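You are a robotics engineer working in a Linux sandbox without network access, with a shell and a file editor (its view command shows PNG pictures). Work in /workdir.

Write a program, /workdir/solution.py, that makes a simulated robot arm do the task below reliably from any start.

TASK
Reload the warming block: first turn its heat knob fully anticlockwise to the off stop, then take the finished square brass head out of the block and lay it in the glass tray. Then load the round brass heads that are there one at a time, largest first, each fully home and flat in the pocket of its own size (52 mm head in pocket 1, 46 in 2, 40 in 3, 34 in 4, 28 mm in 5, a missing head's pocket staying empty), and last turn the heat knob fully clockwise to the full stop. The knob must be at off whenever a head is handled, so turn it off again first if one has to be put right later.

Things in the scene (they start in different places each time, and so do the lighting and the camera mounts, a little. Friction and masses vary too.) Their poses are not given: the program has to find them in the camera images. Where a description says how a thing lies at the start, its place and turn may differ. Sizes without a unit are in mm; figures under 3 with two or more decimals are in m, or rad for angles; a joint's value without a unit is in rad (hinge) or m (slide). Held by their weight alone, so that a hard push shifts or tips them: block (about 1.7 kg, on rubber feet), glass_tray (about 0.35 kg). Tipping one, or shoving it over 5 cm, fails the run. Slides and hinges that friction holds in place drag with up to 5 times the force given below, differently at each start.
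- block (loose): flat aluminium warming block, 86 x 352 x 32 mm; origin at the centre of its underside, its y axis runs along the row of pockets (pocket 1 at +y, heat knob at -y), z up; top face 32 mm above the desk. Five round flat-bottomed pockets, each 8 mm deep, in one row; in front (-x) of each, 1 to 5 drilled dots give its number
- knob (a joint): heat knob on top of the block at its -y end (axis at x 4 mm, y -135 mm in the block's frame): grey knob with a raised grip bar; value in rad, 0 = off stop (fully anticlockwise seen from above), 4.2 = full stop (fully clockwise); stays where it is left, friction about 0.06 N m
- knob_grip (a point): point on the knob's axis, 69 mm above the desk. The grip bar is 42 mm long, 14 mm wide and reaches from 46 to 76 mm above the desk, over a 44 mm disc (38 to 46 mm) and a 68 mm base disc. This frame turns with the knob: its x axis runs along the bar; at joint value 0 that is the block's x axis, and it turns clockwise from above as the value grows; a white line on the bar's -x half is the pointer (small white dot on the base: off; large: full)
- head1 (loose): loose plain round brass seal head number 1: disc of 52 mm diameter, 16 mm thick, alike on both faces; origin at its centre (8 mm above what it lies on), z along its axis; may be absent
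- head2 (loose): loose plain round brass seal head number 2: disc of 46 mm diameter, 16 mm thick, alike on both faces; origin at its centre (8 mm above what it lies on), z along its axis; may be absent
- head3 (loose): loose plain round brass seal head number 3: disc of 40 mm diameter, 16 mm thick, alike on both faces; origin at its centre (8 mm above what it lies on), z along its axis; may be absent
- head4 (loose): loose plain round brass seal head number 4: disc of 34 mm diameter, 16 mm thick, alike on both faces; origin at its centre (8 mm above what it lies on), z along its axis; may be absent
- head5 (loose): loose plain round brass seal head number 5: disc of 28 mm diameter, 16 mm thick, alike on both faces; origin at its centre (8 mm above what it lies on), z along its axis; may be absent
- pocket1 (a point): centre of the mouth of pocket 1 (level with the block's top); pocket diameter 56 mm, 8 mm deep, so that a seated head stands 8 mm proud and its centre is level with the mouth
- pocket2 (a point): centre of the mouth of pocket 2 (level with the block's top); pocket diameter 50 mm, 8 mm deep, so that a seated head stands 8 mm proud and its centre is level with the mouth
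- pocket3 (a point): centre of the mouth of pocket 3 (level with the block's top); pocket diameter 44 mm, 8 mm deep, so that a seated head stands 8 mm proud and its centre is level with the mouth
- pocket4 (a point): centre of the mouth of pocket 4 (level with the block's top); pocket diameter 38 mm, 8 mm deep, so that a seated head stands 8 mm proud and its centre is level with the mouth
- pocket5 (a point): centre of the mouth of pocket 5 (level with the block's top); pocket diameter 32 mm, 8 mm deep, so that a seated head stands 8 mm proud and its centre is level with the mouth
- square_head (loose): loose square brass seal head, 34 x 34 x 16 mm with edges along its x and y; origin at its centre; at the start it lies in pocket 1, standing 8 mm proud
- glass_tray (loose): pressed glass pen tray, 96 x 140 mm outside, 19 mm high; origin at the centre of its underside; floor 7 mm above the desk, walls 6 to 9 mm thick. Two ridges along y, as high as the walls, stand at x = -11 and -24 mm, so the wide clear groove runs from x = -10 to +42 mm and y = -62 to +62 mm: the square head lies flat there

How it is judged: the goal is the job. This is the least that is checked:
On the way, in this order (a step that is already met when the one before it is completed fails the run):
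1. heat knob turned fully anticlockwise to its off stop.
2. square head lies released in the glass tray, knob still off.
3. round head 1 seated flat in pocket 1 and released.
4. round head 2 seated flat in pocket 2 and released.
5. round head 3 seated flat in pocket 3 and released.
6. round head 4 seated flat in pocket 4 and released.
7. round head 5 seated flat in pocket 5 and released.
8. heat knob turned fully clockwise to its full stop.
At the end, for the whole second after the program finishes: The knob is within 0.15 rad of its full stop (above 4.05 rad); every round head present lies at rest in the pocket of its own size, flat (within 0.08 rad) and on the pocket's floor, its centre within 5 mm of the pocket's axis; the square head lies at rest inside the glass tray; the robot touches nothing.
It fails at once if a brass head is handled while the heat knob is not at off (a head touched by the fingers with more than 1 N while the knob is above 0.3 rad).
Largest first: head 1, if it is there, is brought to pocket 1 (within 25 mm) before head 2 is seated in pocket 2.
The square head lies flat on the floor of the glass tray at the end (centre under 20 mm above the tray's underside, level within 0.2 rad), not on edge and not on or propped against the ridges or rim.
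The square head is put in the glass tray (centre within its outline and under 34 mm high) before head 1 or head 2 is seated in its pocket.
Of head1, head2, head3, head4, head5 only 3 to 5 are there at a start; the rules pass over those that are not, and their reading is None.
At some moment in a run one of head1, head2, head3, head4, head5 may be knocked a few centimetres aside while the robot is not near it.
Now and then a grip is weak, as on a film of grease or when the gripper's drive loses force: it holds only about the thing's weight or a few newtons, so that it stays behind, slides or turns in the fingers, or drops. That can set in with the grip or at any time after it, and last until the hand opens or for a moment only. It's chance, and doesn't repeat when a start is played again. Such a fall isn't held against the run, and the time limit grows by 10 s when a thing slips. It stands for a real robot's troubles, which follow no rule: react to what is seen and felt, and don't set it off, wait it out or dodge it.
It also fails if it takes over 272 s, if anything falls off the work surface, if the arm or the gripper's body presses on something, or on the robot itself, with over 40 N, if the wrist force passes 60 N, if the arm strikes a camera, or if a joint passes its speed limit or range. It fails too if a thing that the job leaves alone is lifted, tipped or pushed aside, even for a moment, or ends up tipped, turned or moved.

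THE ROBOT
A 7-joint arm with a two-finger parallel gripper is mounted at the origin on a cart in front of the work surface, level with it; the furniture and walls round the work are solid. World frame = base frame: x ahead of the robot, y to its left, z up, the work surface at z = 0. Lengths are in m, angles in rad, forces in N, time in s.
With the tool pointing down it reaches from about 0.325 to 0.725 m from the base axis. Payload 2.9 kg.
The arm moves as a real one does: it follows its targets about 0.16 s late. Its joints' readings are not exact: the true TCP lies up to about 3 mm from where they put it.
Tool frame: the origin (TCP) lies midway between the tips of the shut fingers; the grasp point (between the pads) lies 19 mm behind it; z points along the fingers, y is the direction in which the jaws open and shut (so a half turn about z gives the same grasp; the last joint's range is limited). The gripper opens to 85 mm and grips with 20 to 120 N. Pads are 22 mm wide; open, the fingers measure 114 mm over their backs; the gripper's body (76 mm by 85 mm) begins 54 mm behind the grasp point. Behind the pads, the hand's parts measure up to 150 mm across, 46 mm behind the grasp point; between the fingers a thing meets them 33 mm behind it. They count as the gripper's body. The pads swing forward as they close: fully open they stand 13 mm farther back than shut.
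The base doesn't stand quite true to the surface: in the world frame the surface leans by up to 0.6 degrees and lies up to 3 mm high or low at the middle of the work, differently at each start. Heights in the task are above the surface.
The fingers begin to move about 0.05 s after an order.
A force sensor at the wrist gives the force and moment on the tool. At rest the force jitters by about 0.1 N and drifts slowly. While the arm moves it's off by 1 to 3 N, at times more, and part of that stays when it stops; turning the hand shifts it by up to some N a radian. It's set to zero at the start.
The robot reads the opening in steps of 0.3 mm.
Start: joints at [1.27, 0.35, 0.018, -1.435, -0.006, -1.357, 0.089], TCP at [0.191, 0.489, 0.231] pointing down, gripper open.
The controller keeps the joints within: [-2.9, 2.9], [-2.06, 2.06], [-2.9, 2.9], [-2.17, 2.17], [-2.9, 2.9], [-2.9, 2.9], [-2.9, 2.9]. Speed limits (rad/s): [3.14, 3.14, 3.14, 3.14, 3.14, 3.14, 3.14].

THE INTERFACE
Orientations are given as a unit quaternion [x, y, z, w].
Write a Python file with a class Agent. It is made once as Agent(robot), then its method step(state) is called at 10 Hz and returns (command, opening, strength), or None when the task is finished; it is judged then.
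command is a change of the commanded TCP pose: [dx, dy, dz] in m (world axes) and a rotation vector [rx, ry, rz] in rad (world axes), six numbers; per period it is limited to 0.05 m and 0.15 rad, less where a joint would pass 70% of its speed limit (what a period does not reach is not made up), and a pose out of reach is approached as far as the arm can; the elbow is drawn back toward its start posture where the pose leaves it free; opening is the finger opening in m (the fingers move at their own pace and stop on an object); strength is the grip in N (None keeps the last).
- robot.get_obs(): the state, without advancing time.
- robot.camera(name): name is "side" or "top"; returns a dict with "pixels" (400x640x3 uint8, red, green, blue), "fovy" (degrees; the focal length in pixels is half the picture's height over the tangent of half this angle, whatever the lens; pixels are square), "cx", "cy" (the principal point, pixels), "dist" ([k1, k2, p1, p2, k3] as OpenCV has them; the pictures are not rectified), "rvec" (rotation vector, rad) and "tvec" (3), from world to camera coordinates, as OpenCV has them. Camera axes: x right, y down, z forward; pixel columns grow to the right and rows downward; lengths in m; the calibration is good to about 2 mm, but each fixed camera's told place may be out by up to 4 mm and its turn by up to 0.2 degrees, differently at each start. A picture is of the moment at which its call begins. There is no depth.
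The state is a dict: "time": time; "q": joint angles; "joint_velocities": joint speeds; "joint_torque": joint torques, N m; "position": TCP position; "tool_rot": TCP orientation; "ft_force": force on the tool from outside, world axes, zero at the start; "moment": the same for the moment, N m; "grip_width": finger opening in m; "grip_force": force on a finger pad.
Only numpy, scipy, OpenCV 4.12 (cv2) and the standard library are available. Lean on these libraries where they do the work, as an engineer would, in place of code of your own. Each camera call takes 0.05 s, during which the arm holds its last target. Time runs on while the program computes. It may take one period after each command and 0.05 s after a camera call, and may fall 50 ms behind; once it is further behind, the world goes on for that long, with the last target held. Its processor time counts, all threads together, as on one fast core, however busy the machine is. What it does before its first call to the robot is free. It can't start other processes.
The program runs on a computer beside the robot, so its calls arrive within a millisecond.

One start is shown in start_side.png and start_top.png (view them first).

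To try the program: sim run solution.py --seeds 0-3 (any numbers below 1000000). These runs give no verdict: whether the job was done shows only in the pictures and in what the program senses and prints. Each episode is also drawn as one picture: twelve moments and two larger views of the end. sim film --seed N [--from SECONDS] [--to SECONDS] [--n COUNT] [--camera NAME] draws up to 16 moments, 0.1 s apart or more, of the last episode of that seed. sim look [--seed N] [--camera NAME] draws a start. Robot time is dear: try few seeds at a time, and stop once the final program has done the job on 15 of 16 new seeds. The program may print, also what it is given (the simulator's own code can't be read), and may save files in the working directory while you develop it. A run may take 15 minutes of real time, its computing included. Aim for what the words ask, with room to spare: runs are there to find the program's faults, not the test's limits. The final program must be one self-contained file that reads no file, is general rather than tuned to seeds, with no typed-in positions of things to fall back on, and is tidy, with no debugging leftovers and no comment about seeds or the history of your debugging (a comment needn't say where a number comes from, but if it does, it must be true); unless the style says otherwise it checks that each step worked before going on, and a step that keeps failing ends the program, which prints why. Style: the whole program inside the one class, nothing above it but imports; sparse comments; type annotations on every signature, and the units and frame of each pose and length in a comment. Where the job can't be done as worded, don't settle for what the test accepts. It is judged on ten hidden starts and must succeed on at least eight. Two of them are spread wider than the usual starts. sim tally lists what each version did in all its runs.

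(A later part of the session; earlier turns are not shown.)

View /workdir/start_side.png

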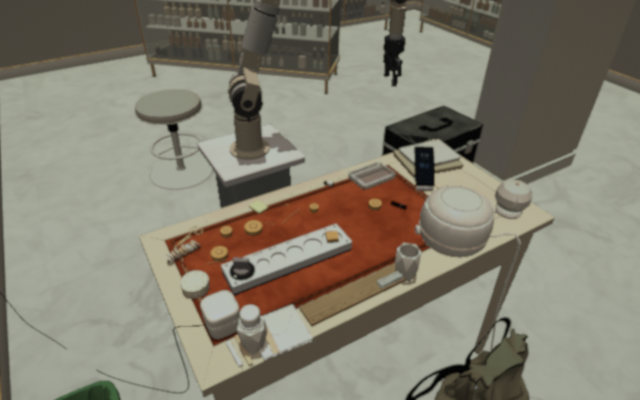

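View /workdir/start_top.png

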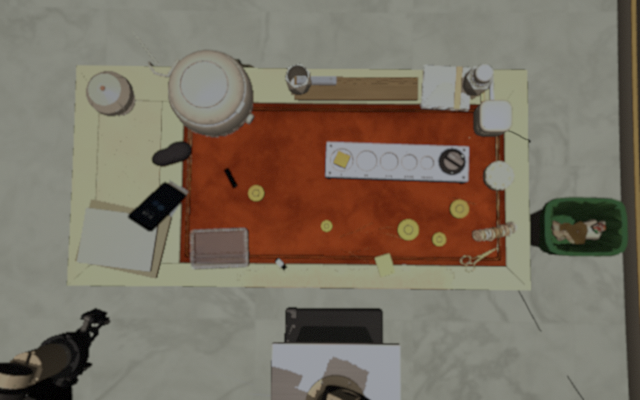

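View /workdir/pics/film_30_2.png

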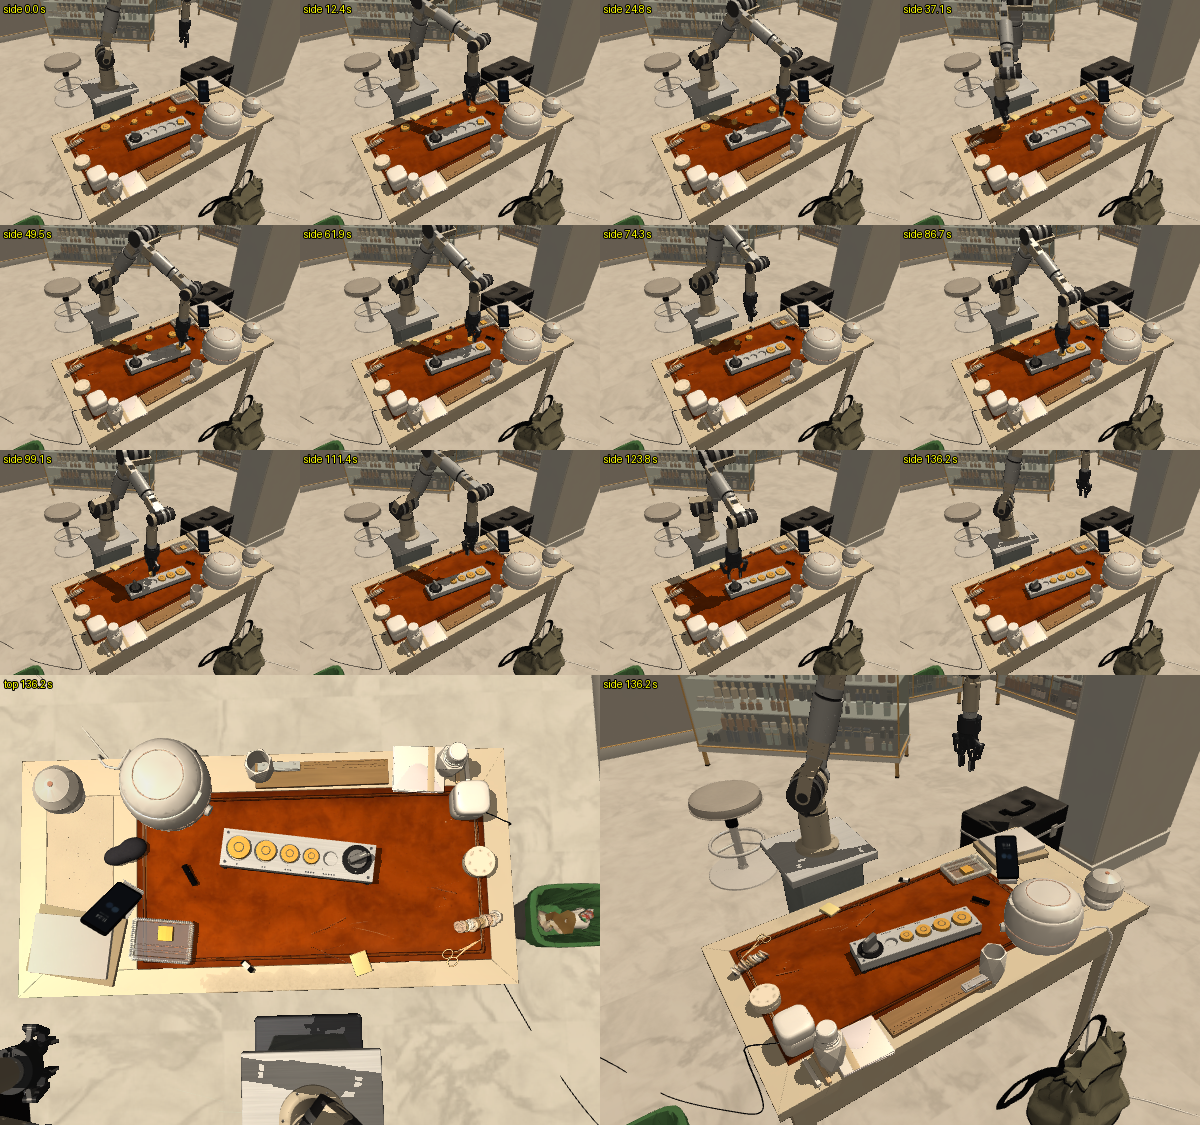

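```bash
cd /workdir; python3 - <<'E'
exec(open('ed.py').read())
rep('''        self.knob_stop = None
        value = self.read_knob()
''','''        value = self.read_knob() if self.knob_stop is None else self.knob_stop
        self.knob_stop = None
''')
rep("0.044, 40.0","0.044, 25.0")
rep("self.twist(way, self.block[2] - stop, track)","self.twist(way, yaw + value - stop, track)")
rep("values = np.arange(-0.2, 4.41, 0.04)","values = np.linspace(0.0, self.KNOB_FULL, 106)")
between("    def twist(","    def move_head",'''    def grip_bar(self, zero: np.ndarray) -> Motion:
        """Close slowly on the bar, moving with the first pad to touch so that the block stays put."""
        gripped = 0
        for _ in range(60):
            force = (self.wrench() - zero)[:2]
            self.pos[:2] += 1e-4 * (force - np.clip(force, -1.2, 1.2))
            centred = np.linalg.norm(force) < 3.5
            if centred:
                self.opening = max(self.opening - 0.002, 0.0)
            gripped += self.state["grip_force"] > 12
            if gripped >= (3 if centred else 12):
                break
            yield
        self.opening = 0.0
        if abs(self.state["grip_width"] - 0.014) > 0.003:
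            raise self.Retry("the bar isn't held")

    def twist(self, way: float, stop_yaw: float, track: list[np.ndarray]) -> Motion:
        """Grip the bar and turn toward stop_yaw. True at the stop, False at the wrist's limit."""
        zero = yield from self.average(3)
        yield from self.grip_bar(zero)
        anchor = self.tcp()

        def give_way() -> None:
            force = self.wrench()[:3] - zero[:3] - (0, 0, 6.0)  # leaning on the knob keeps the block down
            self.pos = anchor + np.clip(self.tcp() + 1.8e-4 * force - anchor, (-0.012, -0.012, -0.003), (0.012, 0.012, 0.004))

        for _ in range(4):
            give_way()
            yield
        drag = 0.3
        torques: list[float] = []
        while True:
            give_way()
            yaw, torque = self.tool_yaw(), -way * (self.wrench()[5] - zero[5])
            if torque > drag + 0.22:
                self.yaw = yaw - way * 0.02
                if abs(self.wrap(stop_yaw - yaw, np.pi)) > 0.2:  # the bar looks alike every half turn
                    raise self.Retry("the knob jams away from its stop")
                yield from self.wait(0.2)
                return True
            if self.state["grip_width"] > 0.018:
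                raise self.Retry("the bar forced the fingers open")
            if way * (self.yaw - stop_yaw) > 0.35:
                raise self.Retry("no stop was felt")
            torques.append(torque)
            if len(torques) > 8:
                drag = float(np.clip(np.median(torques[3:]), 0.0, 0.4))
            if not track or abs(yaw - track[-1][2]) > 0.05:
                track.append(np.append(self.tcp()[:2], yaw))
            if -way * self.state["q"][6] + abs(self.yaw - yaw) > 2.7:
                for _ in range(3):
                    yield
                    give_way()
                return False
            ahead = way * (stop_yaw - self.yaw)
            self.yaw += way * min(np.clip(0.3 * (ahead - 0.02), 0.015, 0.08), 0.015 * len(torques))
            yield

''')
save()
E
cat > inj1.py <<'E'
B2=Agent
class Agent(B2):
    def insert(s,spot,rest,hang):
        s.k=getattr(s,'k',0)+1; a=s.k*2.2; d=[.004,.006,.003,.008,.005][s.k%5]*np.array([np.cos(a),np.sin(a)])
        print('   inject',(d*1e3).round(1))
        yield from super().insert(spot+d,rest,hang)
E
cat dbg.py inj1.py > t.py; sim run t.py --seeds 11-12
```

```text
seed 11: ran (182.29 s, 1.84 s of it while the program computed)
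  peaks (forces smoothed over 0.04 s; joint_speed as a share of its limit): {'wrist_N': 19.13, 'joint_speed': 0.52}
  printed:
    0.0 blk [663.9 -70.1 -24.4] k1.60 0:[668  67] 1:[488 -30] 2:[535 183] 3:[ 491 -348] 4:[ 440 -144] 5:[444  73]
    16.0 blk [663.6 -70.  -25.8] k0.04 0:[667  67] 1:[488 -30] 2:[535 183] 3:[ 491 -348] 4:[ 440 -144] 5:[444  73]
    35.1 blk [663.6 -70.1 -25.9] 0:home[18.7 -8.7] 1:[488 -30] 2:[535 183] 3:[ 491 -348] 4:[ 492 -131] 5:[444  73]
       inject [-3.5  4.9]
       insert 7.3s hang 6.2 touches [[-0.1, -0.1, 7.8], [1.3, -2.8, 7.4], [3.0, -4.8, 0.3]] inn [7.3, 0.3, 0.1, 0.0, 0.1, 1.3, -0.9]
    57.9 blk [663.6 -70.1 -26. ] 0:home[18.6 -8.9] 1:home[-0.5 -0.1] 2:[535 183] 3:[ 491 -348] 4:[ 492 -131] 5:[444  73]
       inject [-0.9 -2.9]
       insert 4.6s hang 7.3 touches [[0.4, 0.3, 7.3], [2.1, 2.6, 0.4]] inn [-0.0, 0.2]
    79.5 blk [663.6 -70.1 -25.9] 0:home[18.5 -8.9] 1:home[-0.5 -0.1] 2:home[0.7 0.2] 3:[ 491 -348] 4:[ 492 -131] 5:[444  73]
       inject [7.6 2.5]
       insert 12.8s hang 8.1 touches [[0.1, -0.0, 8.0], [-1.7, -0.2, 8.0], [-4.2, -0.6, 8.0], [-6.9, 0.3, 0.2]] inn [-0.6, -0.3]
    111.3 blk [663.6 -70.1 -25.9] 0:home[18.6 -8.8] 1:home[-0.5 -0.1] 2:home[0.7 0.3] 3:home[0.6 2.4] 4:[ 492 -131] 5:[444  73]
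       inject [-4.1  2.9]
       insert 4.3s hang 8.6 touches [[0.3, -0.2, 7.8], [2.8, -1.0, 0.2]] inn [-0.1, 0.3]
    131.3 blk [663.6 -70.1 -25.9] 0:home[18.5 -8.9] 1:home[-0.5 -0.1] 2:home[0.6 0.2] 3:home[0.6 2.3] 4:home[-1.5  1.9] 5:[444  73]
       inject [ 0. -4.]
       insert 6.7s hang 9.1 touches [[0.0, 0.4, 7.8], [0.0, 3.7, 0.3]] inn [-0.1, 0.0]
    155.2 blk [663.6 -70.1 -25.9] 0:home[18.6 -8.9] 1:home[-0.5 -0.1] 2:home[0.7 0.2] 3:home[0.5 2.3] 4:home[-1.5  1.9] 5:home[-1.  -0.3]
    180.5 blk [663.4 -69.9 -27.1] k4.16 0:home[18.6 -8.8] 1:home[-0.5 -0.2] 2:home[0.8 0.2] 3:home[0.6 2.2] 4:home[-1.3  1.8] 5:home[-1.  -0.4]
    Done: square head in the tray, round heads seated, knob at full.
    log 1799226809746144021 warp [ 6.8  0.4 -0.5  1.8  0.   0.9]
seed 12: ran (200.74 s, 1.59 s of it while the program computed)
  peaks (forces smoothed over 0.04 s; joint_speed as a share of its limit): {'wrist_N': 16.54, 'joint_speed': 0.39}
  printed:
    0.0 blk [668.6 -59.1 -92.7] k1.28 0:[680  77] 1:[ 437 -192] 2:[480  20] 3:[429 144] 4:[ 499 -142] 5:[ 532 -326]
    13.9 blk [668.4 -59.1 -93.4] k0.00 0:[680  77] 1:[ 437 -192] 2:[480  20] 3:[429 144] 4:[ 499 -141] 5:[ 532 -326]
    33.0 blk [668.4 -59.1 -93.4] 0:home[17.4 -8.5] 1:[ 437 -192] 2:[553  29] 3:[429 144] 4:[ 499 -141] 5:[ 532 -326]
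       inject [-3.5  4.9]
       insert 9.0s hang 6.3 touches [[-0.1, -0.0, 7.7], [3.8, -0.2, 7.0], [2.9, -2.3, 0.1]] inn [0.4, -0.5, -0.2, 0.0, 0.0, 0.8, -0.5]
    58.3 blk [668.4 -59.1 -93.2] 0:home[17.3 -8.6] 1:home[-0.2  1.4] 2:[553  29] 3:[429 144] 4:[ 499 -142] 5:[ 532 -326]
       inject [-0.9 -2.9]
       insert 24.6s hang 7.3 touches [[0.3, 0.4, 11.7], [1.2, 3.1, 4.5], [1.8, 5.3, 4.3], [5.0, 5.1, 11.0], [3.6, 5.3, 4.4], [5.0, 4.2, 10.8], [3.8, 3.2, 4.4]] inn [0.7, 1.3]
    98.2 blk [670.  -58.9 -98. ] 0:home[17.3 -8.6] 1:home[-0.1  1.4] 2:home[ 0.2 -0.4] 3:[429 144] 4:[ 499 -142] 5:[ 532 -326]
       inject [7.6 2.5]
       insert 16.4s hang 8.1 touches [[0.2, -0.0, 8.4], [-1.6, 0.2, 8.1], [-3.3, 1.0, 8.2], [-5.5, 1.2, 8.1], [-7.5, -0.9, 0.4]] inn [-0.7, 0.6]
    130.0 blk [670.  -58.9 -98. ] 0:home[17.4 -8.5] 1:home[-0.2  1.4] 2:home[ 0.2 -0.4] 3:home[-1.1  0.4] 4:[ 499 -142] 5:[ 532 -326]
       inject [-4.1  2.9]
       insert 4.4s hang 8.6 touches [[0.1, 0.8, 8.2], [2.2, -1.1, 0.4]] inn [-1.0, 1.3]
    150.2 blk [670.  -58.9 -97.9] 0:home[17.4 -8.5] 1:home[-0.1  1.4] 2:home[ 0.2 -0.3] 3:home[-1.1  0.3] 4:home[-1.5  1.7] 5:[ 532 -326]
       inject [ 0. -4.]
       insert 4.7s hang 8.4 touches [[0.1, 0.4, 8.1], [-0.5, 3.0, 0.4]] inn [0.6, -0.0]
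    173.8 blk [670.  -58.9 -98. ] 0:home[17.3 -8.5] 1:home[-0.1  1.4] 2:home[ 0.2 -0.3] 3:home[-1.1  0.3] 4:home[-1.4  1.7] 5:home[-1.7 -0.8]
    199.1 blk [669.8 -58.8 -99.1] k4.20 0:home[17.4 -8.6] 1:home[-0.1  1.4] 2:home[ 0.2 -0.3] 3:home[-1.1  0.3] 4:home[-1.5  1.6] 5:home[-1.6 -0.8]
    Done: square head in the tray, round heads seated, knob at full.
    log 1799226809748382591 warp [ 0.8  0.1 -0.1 -1.4  0.9  0.6]
seed 11 drawn, picture: /workdir/pics/film_32_11.png
seed 12 drawn, picture: /workdir/pics/film_32_12.png
2 run
```

```bash
cd /workdir; python3 pl.py 2591 64.5 73 | cut -c1-150 | awk 'NR%2==0'; cat > st.py <<'E'
import pickle,sys,glob,numpy as np
np.set_printoptions(precision=2,suppress=True,linewidth=200)
for k in sys.argv[1:]:
    L=pickle.load(open(glob.glob(f'logs/*{k}.pkl')[0],'rb'))
    q=np.array([l['q'] for l in L]); F=np.array([l['ft_force'] for l in L if 'twist' in l['tag']])
    print(k,'q',q.min(0),q.max(0),'knobF',F.min(0),F.max(0))
E
python3 st.py 2591 4021
python3 - <<'E'
from vt import *
d=load(13); t=d['top'][0]; s=d['side'][0]
a=cv2.resize(t['pixels'][150:290,100:260],None,fx=5,fy=5,interpolation=cv2.INTER_CUBIC)
b=cv2.resize(s['pixels'][100:240,330:490],None,fx=5,fy=5,interpolation=cv2.INTER_CUBIC)
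cv2.imwrite('m.png',np.hstack([a,b])[...,::-1])
E
```

View /workdir/m.png

```text
64.7 ove_head/pick/wait p[553.2  27.9   7.2] e[-0.0 -0.0  0.5] y1.48 F[-0.6  0.5  9.4] M[ 1.8  3.6 -0.0] w0 43.7 g42
64.9 ve_head/carry/rise p[553.2  28.0   7.2] e[-0.0 -0.0 -5.0] y1.48 F[-0.9  0.5  8.1] M[ 7.7  4.0 -0.3] w0 43.7 g42
65.1 ve_head/carry/rise p[553.2  28.0   7.2] e[-0.0 -0.0 -7.9] y1.48 F[1.1 0.4 4.3] M[  5.1 -37.7  -0.1] w0 43.7 g41
65.3 ve_head/carry/rise p[550.6  27.6   9.4] e[-2.7 -0.4 -6.7] y1.48 F[-0.4  0.4 -1.7] M[ 0.2 -2.5 -0.8] w0 43.7 g41
65.5 ve_head/carry/move p[550.7  27.7  13.3] e[-2.5 -0.2 -9.6] y1.48 F[-0.8 -0.3 -1.4] M[ 1.1 -1.5  1.4] w0 43.7 g41
65.7 ve_head/carry/move p[552.0  27.8  20.5] e[ -1.3  -0.1 -29.1] y1.48 F[-0.9 -0.1 -2.1] M[ 0.0 -1.0 -1.4] w0 43.7 g41
65.9 ve_head/carry/move p[553.3  27.9  43.3] e[  0.0  -0.0 -26.4] y1.48 F[-0.6  0.0 -1.3] M[ 0.3 -0.8 -0.2] w0 43.7 g41
66.1 ve_head/carry/move p[554.3  28.0  64.6] e[-35.7   4.1  -5.0] y1.48 F[-2.3  0.2 -0.7] M[ 0.9 13.9  1.8] w0 42.8 g40
66.3 ve_head/carry/move p[581.5  30.6  74.4] e[-57.5  11.9   4.7] y1.48 F[-1.2  0.7 -1.4] M[-0.8  5.1  2.0] w0 42.8 g41
66.5 ve_head/carry/move p[627.4  25.1  75.5] e[-48.4  10.4   5.9] y1.48 F[-1.2 -0.2 -2.4] M[ 0.8 -1.5 -0.7] w0 42.8 g41
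66.7 insert/insert/move p[667.4  15.9  74.3] e[-7.5  4.1 25.6] y1.48 F[ 0.5  0.4 -0.7] M[  4.1 -11.9   0.2] w0 42.8 g41
66.9 insert/touch/touch p[673.5  13.0  57.7] e[-1.3  1.2 11.4] y1.48 F[-1.6  0.1 -2.1] M[2.8 0.3 0.6] w0 42.8 g41
67.1 insert/touch/touch p[676.0  12.2  49.8] e[1.1 0.4 4.8] y1.48 F[-0.5 -0.1 -1.2] M[1.7 0.5 1.3] w0 42.8 g41
67.3 insert/touch/touch p[676.8  12.1  47.3] e[1.9 0.3 2.5] y1.48 F[-0.8  0.0 -0.9] M[ 1.8 -3.0  0.6] w0 42.8 g41
67.5 insert/touch/touch p[675.6  11.9  45.5] e[0.7 0.1 0.9] y1.48 F[-0.6  0.1 -1.1] M[ 0.0 -0.3  0.4] w0 42.8 g41
67.7 insert/touch/touch p[675.2  11.8  44.7] e[0.3 0.0 2.6] y1.48 F[-0.6  0.3 -1.3] M[-1.0 -0.4  0.1] w0 42.8 g41
67.9 ert/insert/average p[675.2  12.2  43.4] e[0.3 0.4 0.0] y1.48 F[-0.8  1.1  1.7] M[ 7.9  4.5 -1.8] w0 42.8 g41
68.1 ert/insert/average p[675.2  12.5  42.8] e[ 0.4  0.7 -0.5] y1.48 F[-0.7  0.7  2.7] M[ 2.8  5.2 -0.5] w0 42.8 g41
68.3 insert/insert/rise p[675.2  12.5  42.8] e[ 0.4  0.7 -5.0] y1.48 F[-0.8  0.8  3.0] M[ 5.2  5.2 -1.8] w0 42.8 g41
68.5 insert/insert/rise p[674.7  12.5  42.9] e[-0.2  0.7 -4.9] y1.48 F[2.7 0.7 2.7] M[  4.3 -61.5   5.8] w0 42.8 g41
68.7 insert/insert/rise p[672.8  12.1  43.7] e[-2.0  0.3 -4.1] y1.48 F[0.8 0.3 0.4] M[ -0.7 -27.6   3.4] w0 42.8 g41
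68.9 insert/insert/move p[672.6  11.0  45.0] e[-3.4 -3.9 -6.4] y1.48 F[-0.7 -0.1 -1.6] M[ 1.4 -2.9  0.2] w0 42.8 g41
69.1 insert/insert/wait p[674.6  10.6  49.2] e[-1.4 -4.3 -2.2] y1.48 F[-0.5  0.1 -1.1] M[-0.4 -3.6 -0.2] w0 42.8 g41
69.3 insert/touch/touch p[675.6  13.4  50.7] e[-0.4 -1.5  1.8] y1.48 F[-0.5  0.0 -1.2] M[ 3.1 -0.6  1.5] w0 42.8 g41
69.5 insert/touch/touch p[675.7  14.5  50.8] e[-0.3 -0.4  4.2] y1.48 F[-0.7  0.1 -1.3] M[-0.1 -1.3 -0.1] w0 42.8 g41
69.7 insert/touch/touch p[677.6  15.0  50.8] e[1.6 0.1 5.5] y1.48 F[-0.7  0.3 -1.6] M[1.4 0.6 0.6] w0 42.8 g41
69.9 insert/touch/touch p[678.7  15.2  50.6] e[2.7 0.3 5.5] y1.48 F[-0.7  0.1 -1.1] M[ 0.3 -0.8  0.9] w0 42.8 g41
70.1 insert/touch/touch p[677.0  15.3  47.1] e[1.0 0.4 2.2] y1.48 F[-1.1  0.7 -1.5] M[-2.7 -1.9  2.2] w0 42.8 g41
70.3 insert/touch/touch p[676.3  15.6  45.5] e[0.3 0.7 0.8] y1.48 F[-0.7  0.3 -1.4] M[0.4 0.2 0.7] w0 42.8 g41
70.5 insert/touch/touch p[676.1  15.7  44.9] e[0.1 0.8 0.4] y1.48 F[-0.7  0.2 -1.5] M[-1.4 -0.4 -0.0] w0 42.8 g41
70.7 insert/touch/touch p[676.1  15.9  44.5] e[0.1 1.0 0.3] y1.48 F[-0.6  0.2 -1.6] M[ 0.9 -0.8  0.0] w0 42.8 g41
70.9 insert/touch/touch p[676.1  15.3  44.2] e[0.1 0.4 2.3] y1.48 F[-0.5  0.1 -1.5] M[ 1.0 -2.6  0.2] w0 42.8 g41
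71.1 insert/touch/touch p[676.0  14.8  42.4] e[ 0.0 -0.1  2.9] y1.48 F[-0.7  0.3 -1.5] M[-1.4 -0.8  0.6] w0 42.8 g41
71.3 insert/touch/touch p[676.0  14.9  40.0] e[ 0.0 -0.0  3.0] y1.48 F[-0.6  0.2 -1.6] M[-0.0 -1.0 -0.9] w0 42.8 g41
71.5 insert/touch/touch p[676.0  14.9  37.7] e[ 0.0 -0.0  3.0] y1.48 F[-0.8 -0.1 -1.4] M[0.0 0.1 0.1] w0 42.8 g41
71.7 ert/insert/average p[676.0  14.9  36.1] e[ 0.0 -0.0  0.0] y1.48 F[-0.9  0.9  2.8] M[10.0  5.1  0.1] w0 42.8 g41
71.9 ert/insert/average p[676.0  14.9  36.0] e[ 0.0 -0.0 -0.1] y1.48 F[-1.7  0.7  4.9] M[ 4.5 20.1 -0.8] w0 42.8 g42
72.1 insert/insert/rise p[676.1  14.9  36.0] e[ 0.0  0.0 -5.0] y1.48 F[-2.1  0.7  5.7] M[ 3.4 26.8  0.7] w0 42.8 g42
72.3 insert/insert/rise p[676.0  14.9  36.0] e[ 0.0 -0.0 -5.0] y1.48 F[-0.5  0.6  5.2] M[ 2.0 -3.7 -0.4] w0 42.8 g42
72.5 insert/insert/rise p[676.0  14.9  36.0] e[ 0.0  0.1 -5.0] y1.48 F[-0.4  0.6  5.3] M[ 0.1 -8.4  0.7] w0 42.8 g42
72.7 insert/insert/rise p[676.0  14.9  36.1] e[ 0.0  0.0 -5.0] y1.48 F[-0.3  0.6  5.3] M[  1.8 -10.2   0.0] w0 42.8 g42
72.9 insert/insert/rise p[676.0  14.9  36.0] e[-0.0  0.0 -5.1] y1.48 F[-0.4  0.7  5.3] M[ 5.9 -7.6 -1.1] w0 42.8 g42
2591 q [-0.49  0.29 -0.33 -1.91 -0.28 -1.37 -1.88] [ 1.27  0.92  0.59 -0.91  0.23 -0.74  2.74] knobF [-8.02 -1.51 -6.44] [ 4.7   1.87 14.83]
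4021 q [-0.56  0.29 -0.32 -1.9  -0.29 -1.39 -2.12] [ 1.27  0.95  0.5  -0.87  0.21 -0.74  2.75] knobF [-7.12 -1.89 -4.88] [ 6.34  2.69 13.76]
```

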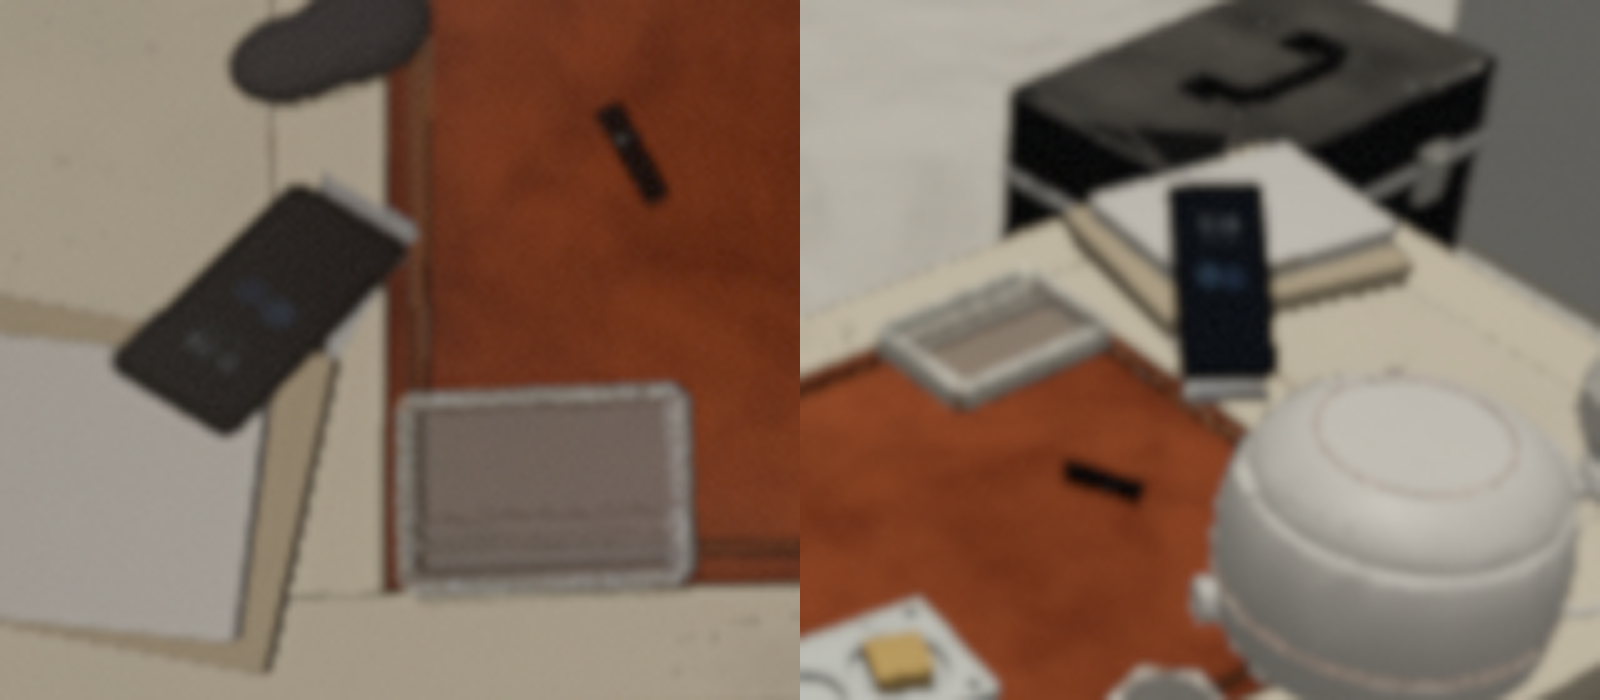

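```bash
cd /workdir; python3 - <<'E'
import pickle,glob,itertools,collections,numpy as np
for k in ('2591','4021'):
    L=pickle.load(open(glob.glob(f'logs/*{k}.pkl')[0],'rb'))
    print([len(list(g)) for t,g in itertools.groupby(l['tag'] for l in L) if t.endswith('rise')])
    print([len(list(g)) for t,g in itertools.groupby(l['tag'] for l in L) if t.endswith('settle')])
    print(collections.Counter(l['tag'].replace('move_head','') for l in L).most_common(16))
exec(open('ed.py').read())
between("    def insert(","    # ---------------------------------------------------------------- motion",'''    def insert(self, spot: np.ndarray, rest: float, hang: float) -> Motion:
        """Lower the head into its pocket; where it lands on the rim, step away from the point of contact."""
        rim = rest + self.POCKET_DEPTH
        yield from self.move([*spot, rim + 0.009], speed=0.12)
        stride, last = 0.0025, np.zeros(2)
        landings: list[np.ndarray] = []
        for _ in range(7):
            height, zero = yield from self.touch(rest - 0.008, gate=(rim + 0.004, 0.0007))
            landings.append(self.tcp())
            rim = max(rim, height)  # a head that has slid in the fingers meets the rim sooner
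            if height < rim - 0.0045 or len(landings) == 7:
                return
            deepest = min(landings, key=lambda landing: landing[2])
            if deepest[2] < rim - 0.0055:
                spot = deepest[:2]
            else:
                fx, fy, _, mx, my, _ = (yield from self.average(3)) - zero
                lever = self.SENSOR + hang
                away = np.array([my + lever * fx, lever * fy - mx])
                away /= np.linalg.norm(away)
                if away @ last < -0.5:
                    stride = max(0.6 * stride, 0.0012)
                spot, last = self.tcp()[:2] + stride * away, away
            yield from self.rise(0.001)
            yield from self.move([*spot, rim + 0.008], speed=0.04)
            yield from self.wait(0.2)

''')
rep('''        if not self.desk:
            self.desk.append(np.append(spot, top - head["top"]))
''','')
rep('''        self.holding = width
''','''        self.holding = width
        if not self.desk:
            self.desk.append(np.append(spot, top - head["top"]))
''')
rep("np.median(free[-10:], axis=0)[2] < 2.5:","np.median(free[-10:], axis=0)[2] < (2.5 if len(free) > 3 else 6.0):")
rep('''        for _ in range(25):
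            self.pos[2] = min(self.pos[2] + 0.0015, start + distance + 0.004)
            yield from self.tick()
            if self.tcp()[2] > start + distance:
                return
''','''        for _ in range(30):
            self.pos[2] += 0.0015 if self.pos[2] < start + distance + 0.003 else 0.0005
            yield from self.tick()
            if self.tcp()[2] > start + distance:
                return
''')
rep("KNOB_GRIP = 0.056","KNOB_GRIP = 0.058")
rep("(0, 0, 6.0)","(0, 0, 7.0)")
rep("abs(self.yaw - yaw) > 2.7","abs(self.yaw - yaw) > 2.65")
save()
E
cat > inj2.py <<'E'
B2=Agent
class Agent(B2):
    done=None
    def once(s,k):
        s.done=s.done or set()
        if k in s.done: return False
        s.done.add(k); print(f"   {s.state['time']:.1f} inject",k); return True
    def move_head(s,n):
        s.n=n; s.idx=sorted(s.heads).index(n)
        yield from super().move_head(n)
    def carry(s,spot,yaw,hang):
        g=super().carry(spot,yaw,hang)
        for _ in g:
            d=np.linalg.norm(s.tcp()[:2]-spot)
            if s.idx==0 and d<.045 and s.once('dropsq'): s.opening=.06; yield from s.wait(.3); raise s.Retry('injected drop')
            if s.idx==2 and d<.055 and s.once('drop2'): s.opening=.07; yield from s.wait(.3); raise s.Retry('injected drop')
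            yield
    def insert(s,spot,rest,hang):
        if s.idx in (1,3) and s.once(f'rim{s.idx}'):
            d=np.array([.001,.005]) if s.idx==1 else np.array([-.006,.002])
            yield from s.move([*(spot+d),rest+.017],speed=.12); yield from s.touch(rest-.008); return
        yield from super().insert(spot,rest,hang)
E
cat dbg.py inj2.py > t.py; sim run t.py --seeds 3,5
```

```text
[7, 7, 4, 5, 4, 6, 25, 6, 6, 8, 6, 7, 6, 25, 25, 2, 25, 4, 6, 11, 5, 6, 25, 25, 8, 7, 6, 10, 5, 6, 6, 6, 9, 3, 6, 6, 6, 25]
[2, 1, 1, 2, 2, 1, 1, 3, 1, 2, 3, 1, 2, 2, 1, 2, 2, 1, 2, 3, 2, 1, 5, 1]
[('/insert/insert/insert/touch/touch', 293), ('/insert/insert/insert/rise', 195), ('/pick/move', 177), ('/look/move', 167), ('/carry/move', 117), ('turn_knob/twist', 108), ('/touch/touch', 102), ('/rise', 102), ('turn_knob/move', 98), ('/pick/touch/touch', 73), ('turn_knob/look/move', 55), ('turn_knob/twist/grip_bar', 54), ('/pick/wait', 48), ('/pick/lower', 45), ('/insert/insert/insert/average', 42), ('/carry/rise', 38)]
[9, 7, 3, 4, 5, 6, 4, 8, 6, 9, 6, 7, 5, 6, 25, 8, 7, 25, 7, 7, 6, 25, 5, 6, 6, 6, 9, 4, 6, 25, 6, 21]
[2, 1, 1, 2, 3, 1, 1, 3, 1, 1, 3, 1, 2, 2, 1, 2, 2, 1, 2, 2, 2, 1, 5, 1]
[('/insert/insert/insert/touch/touch', 203), ('/pick/move', 171), ('/look/move', 163), ('/rise', 126), ('/carry/move', 117), ('turn_knob/twist', 112), ('/touch/touch', 100), ('turn_knob/move', 99), ('/insert/insert/insert/rise', 87), ('/pick/touch/touch', 80), ('turn_knob/twist/grip_bar', 71), ('turn_knob/look/move', 56), ('/pick/wait', 48), ('/pick/lower', 45), ('/carry/rise', 39), ('/pick/rise', 37)]
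seed 3: ran (210.61 s, 1.51 s of it while the program computed)
  peaks (forces smoothed over 0.04 s; joint_speed as a share of its limit): {'wrist_N': 26.54, 'joint_speed': 0.45}
  printed:
    0.0 blk [626.1 -24.   56.9] k2.44 0:[618 112] 2:[408 186] 3:[ 502 -329] 5:[495  22]
    16.0 blk [626.1 -24.   57. ] k0.00 0:[618 112] 2:[408 186] 3:[ 502 -329] 5:[495  22]
       25.8 inject dropsq
    26.1 s, moving the square head: injected drop
    33.8 blk [626.1 -24.   56.9] k0.00 0:[386 327] 2:[408 186] 3:[ 502 -329] 5:[472  92]
    50.0 blk [626.1 -24.   57.1] 0:home[ 9.4 -9.4] 2:[408 186] 3:[ 502 -329] 5:[472  92]
       58.4 inject rim1
    62.1 s, moving head 2: it stands 8 mm too high
    65.1 blk [626.1 -24.   56.8] 0:home[ 9.6 -9.4] 2:[624  53] 3:[ 502 -329] 5:[472  93]
    72.3 s, moving head 2: it slipped from the fingers
    75.7 blk [626.1 -24.   56.8] 0:home[ 9.4 -9.4] 2:[623  52] 3:[ 502 -329] 5:[472  92]
       insert 2.1s hang 7.3 touches [[-0.4, 0.2, 0.2]] inn [-1.7, 1.6, 0.2, 0.1, 0.0, 1.5, 7.6]
    92.2 blk [626.1 -24.   56.8] 0:home[ 9.6 -9.4] 2:home[2.  0.2] 3:[ 502 -329] 5:[472  92]
       102.7 inject drop2
    103.0 s, moving head 3: injected drop
    111.2 blk [626.1 -24.   57.1] 0:home[ 9.5 -9.4] 2:home[1.9 0.3] 3:[625  -4] 5:[472  93]
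    118.0 s, moving head 3: the fingers closed to 7 mm
    121.7 blk [626.1 -24.   57.1] 0:home[ 9.5 -9.3] 2:home[1.9 0.3] 3:[624  -3] 5:[472  92]
       insert 2.1s hang 8.1 touches [[0.0, -0.2, -0.0]] inn [2.3, 0.1]
    138.4 blk [626.1 -24.   57. ] 0:home[ 9.6 -9.5] 2:home[1.9 0.3] 3:home[-0.4  0. ] 5:[472  92]
       147.3 inject rim3
    151.4 s, moving head 5: it stands 8 mm too high
    154.7 blk [626.1 -24.   57.1] 0:home[ 9.6 -9.4] 2:home[1.8 0.2] 3:home[-0.4 -0. ] 5:[631 -99]
    162.1 s, moving head 5: the fingers closed to 18 mm
    165.9 blk [626.1 -24.   57.1] 0:home[ 9.5 -9.4] 2:home[1.9 0.2] 3:home[-0.5 -0. ] 5:[632 -99]
       insert 2.2s hang 9.2 touches [[0.0, -0.1, 0.0]] inn [-0.4, -0.2]
    183.9 blk [626.1 -24.   57.1] 0:home[ 9.4 -9.3] 2:home[1.9 0.2] 3:home[-0.4 -0. ] 5:home[-1.1  0.8]
    208.8 blk [625.9 -24.   55.9] k4.20 0:home[ 9.6 -9.4] 2:home[1.9 0.2] 3:home[-0.4 -0. ] 5:home[-1.1  0.8]
    Done: square head in the tray, round heads seated, knob at full.
    log 1799227043669538372 warp [ 3.1 -2.5  2.4  3.7 -0.1  0.2]
seed 5: ran (200.77 s, 1.52 s of it while the program computed)
  peaks (forces smoothed over 0.04 s; joint_speed as a share of its limit): {'wrist_N': 33.16, 'joint_speed': 0.48}
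  printed:
    0.0 blk [ 564.6 -149.9   47.2] k2.00 0:[558 -14] 1:[ 465 -239] 2:[ 435 -150] 4:[441 -21]
    15.9 blk [ 562.5 -149.1   39.7] k3.12 0:[557 -13] 1:[ 465 -239] 2:[ 435 -150] 4:[441 -21]
       25.6 inject dropsq
    25.9 s, moving the square head: injected drop
    33.4 blk [ 562.5 -149.1   39.8] k3.12 0:[461 197] 1:[ 465 -239] 2:[ 435 -150] 4:[441 -21]
    48.8 blk [ 562.5 -149.1   39.9] 0:home[ 12.  -11.3] 1:[ 465 -239] 2:[ 435 -150] 4:[441 -21]
       58.5 inject rim1
    62.0 s, moving head 1: it stands 8 mm too high
    65.2 blk [ 562.5 -149.1   39.7] 0:home[ 11.9 -11.3] 1:[561 -11] 2:[ 435 -150] 4:[458 -57]
    71.7 s, moving head 1: the fingers closed to 38 mm
    75.2 blk [ 562.5 -149.1   39.3] 0:home[ 11.9 -11.2] 1:[557 -12] 2:[ 435 -150] 4:[458 -57]
       insert 4.4s hang 5.7 touches [[0.1, -0.1, 8.2], [-2.8, 0.2, 0.7]] inn [5.2, -0.2, 0.1, 0.0, 0.1, 3.2, 6.9]
    94.3 blk [ 563.5 -149.1   33.9] 0:home[ 11.9 -11.3] 1:home[1.7 0.3] 2:[ 435 -150] 4:[458 -57]
       102.6 inject drop2
    102.9 s, moving head 2: injected drop
    109.8 blk [ 563.5 -149.1   33.8] 0:home[ 11.9 -11.2] 1:home[1.8 0.3] 2:[564 -71] 4:[458 -57]
    116.4 s, moving head 2: the fingers closed to 27 mm
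    120.1 blk [ 563.5 -149.1   33.7] 0:home[ 12.  -11.2] 1:home[1.7 0.3] 2:[563 -74] 4:[458 -57]
       insert 4.7s hang 7.1 touches [[0.2, 0.0, 7.3], [-2.2, 0.0, -0.1]] inn [6.2, 0.0]
    139.8 blk [ 563.6 -149.1   33.7] 0:home[ 11.9 -11.3] 1:home[1.7 0.2] 2:home[0.3 0.2] 4:[457 -57]
       148.0 inject rim3
    151.8 s, moving head 4: it stands 6 mm too high
    155.3 blk [ 563.6 -149.1   33.5] 0:home[ 11.9 -11.3] 1:home[1.7 0.2] 2:home[0.3 0.2] 4:[ 563 -180]
       insert 2.1s hang 8.7 touches [[0.0, -0.0, -0.9]] inn [2.6, -0.1]
    173.2 blk [ 563.6 -149.1   33.6] 0:home[ 11.9 -11.3] 1:home[1.8 0.2] 2:home[0.3 0.2] 4:home[0.7 0.5]
    199.2 blk [ 563.3 -148.9   31. ] k1.12 0:home[ 11.9 -11.2] 1:home[1.8 0.3] 2:home[0.3 0.2] 4:home[0.7 0.6]
    Done: square head in the tray, round heads seated, knob at full.
    log 1799227043667261008 warp [ 4.2 -0.7  0.2 -0.4 -0.1  0.3]
seed 3 drawn, picture: /workdir/pics/film_34_3.png
seed 5 drawn, picture: /workdir/pics/film_34_5.png
2 run
```

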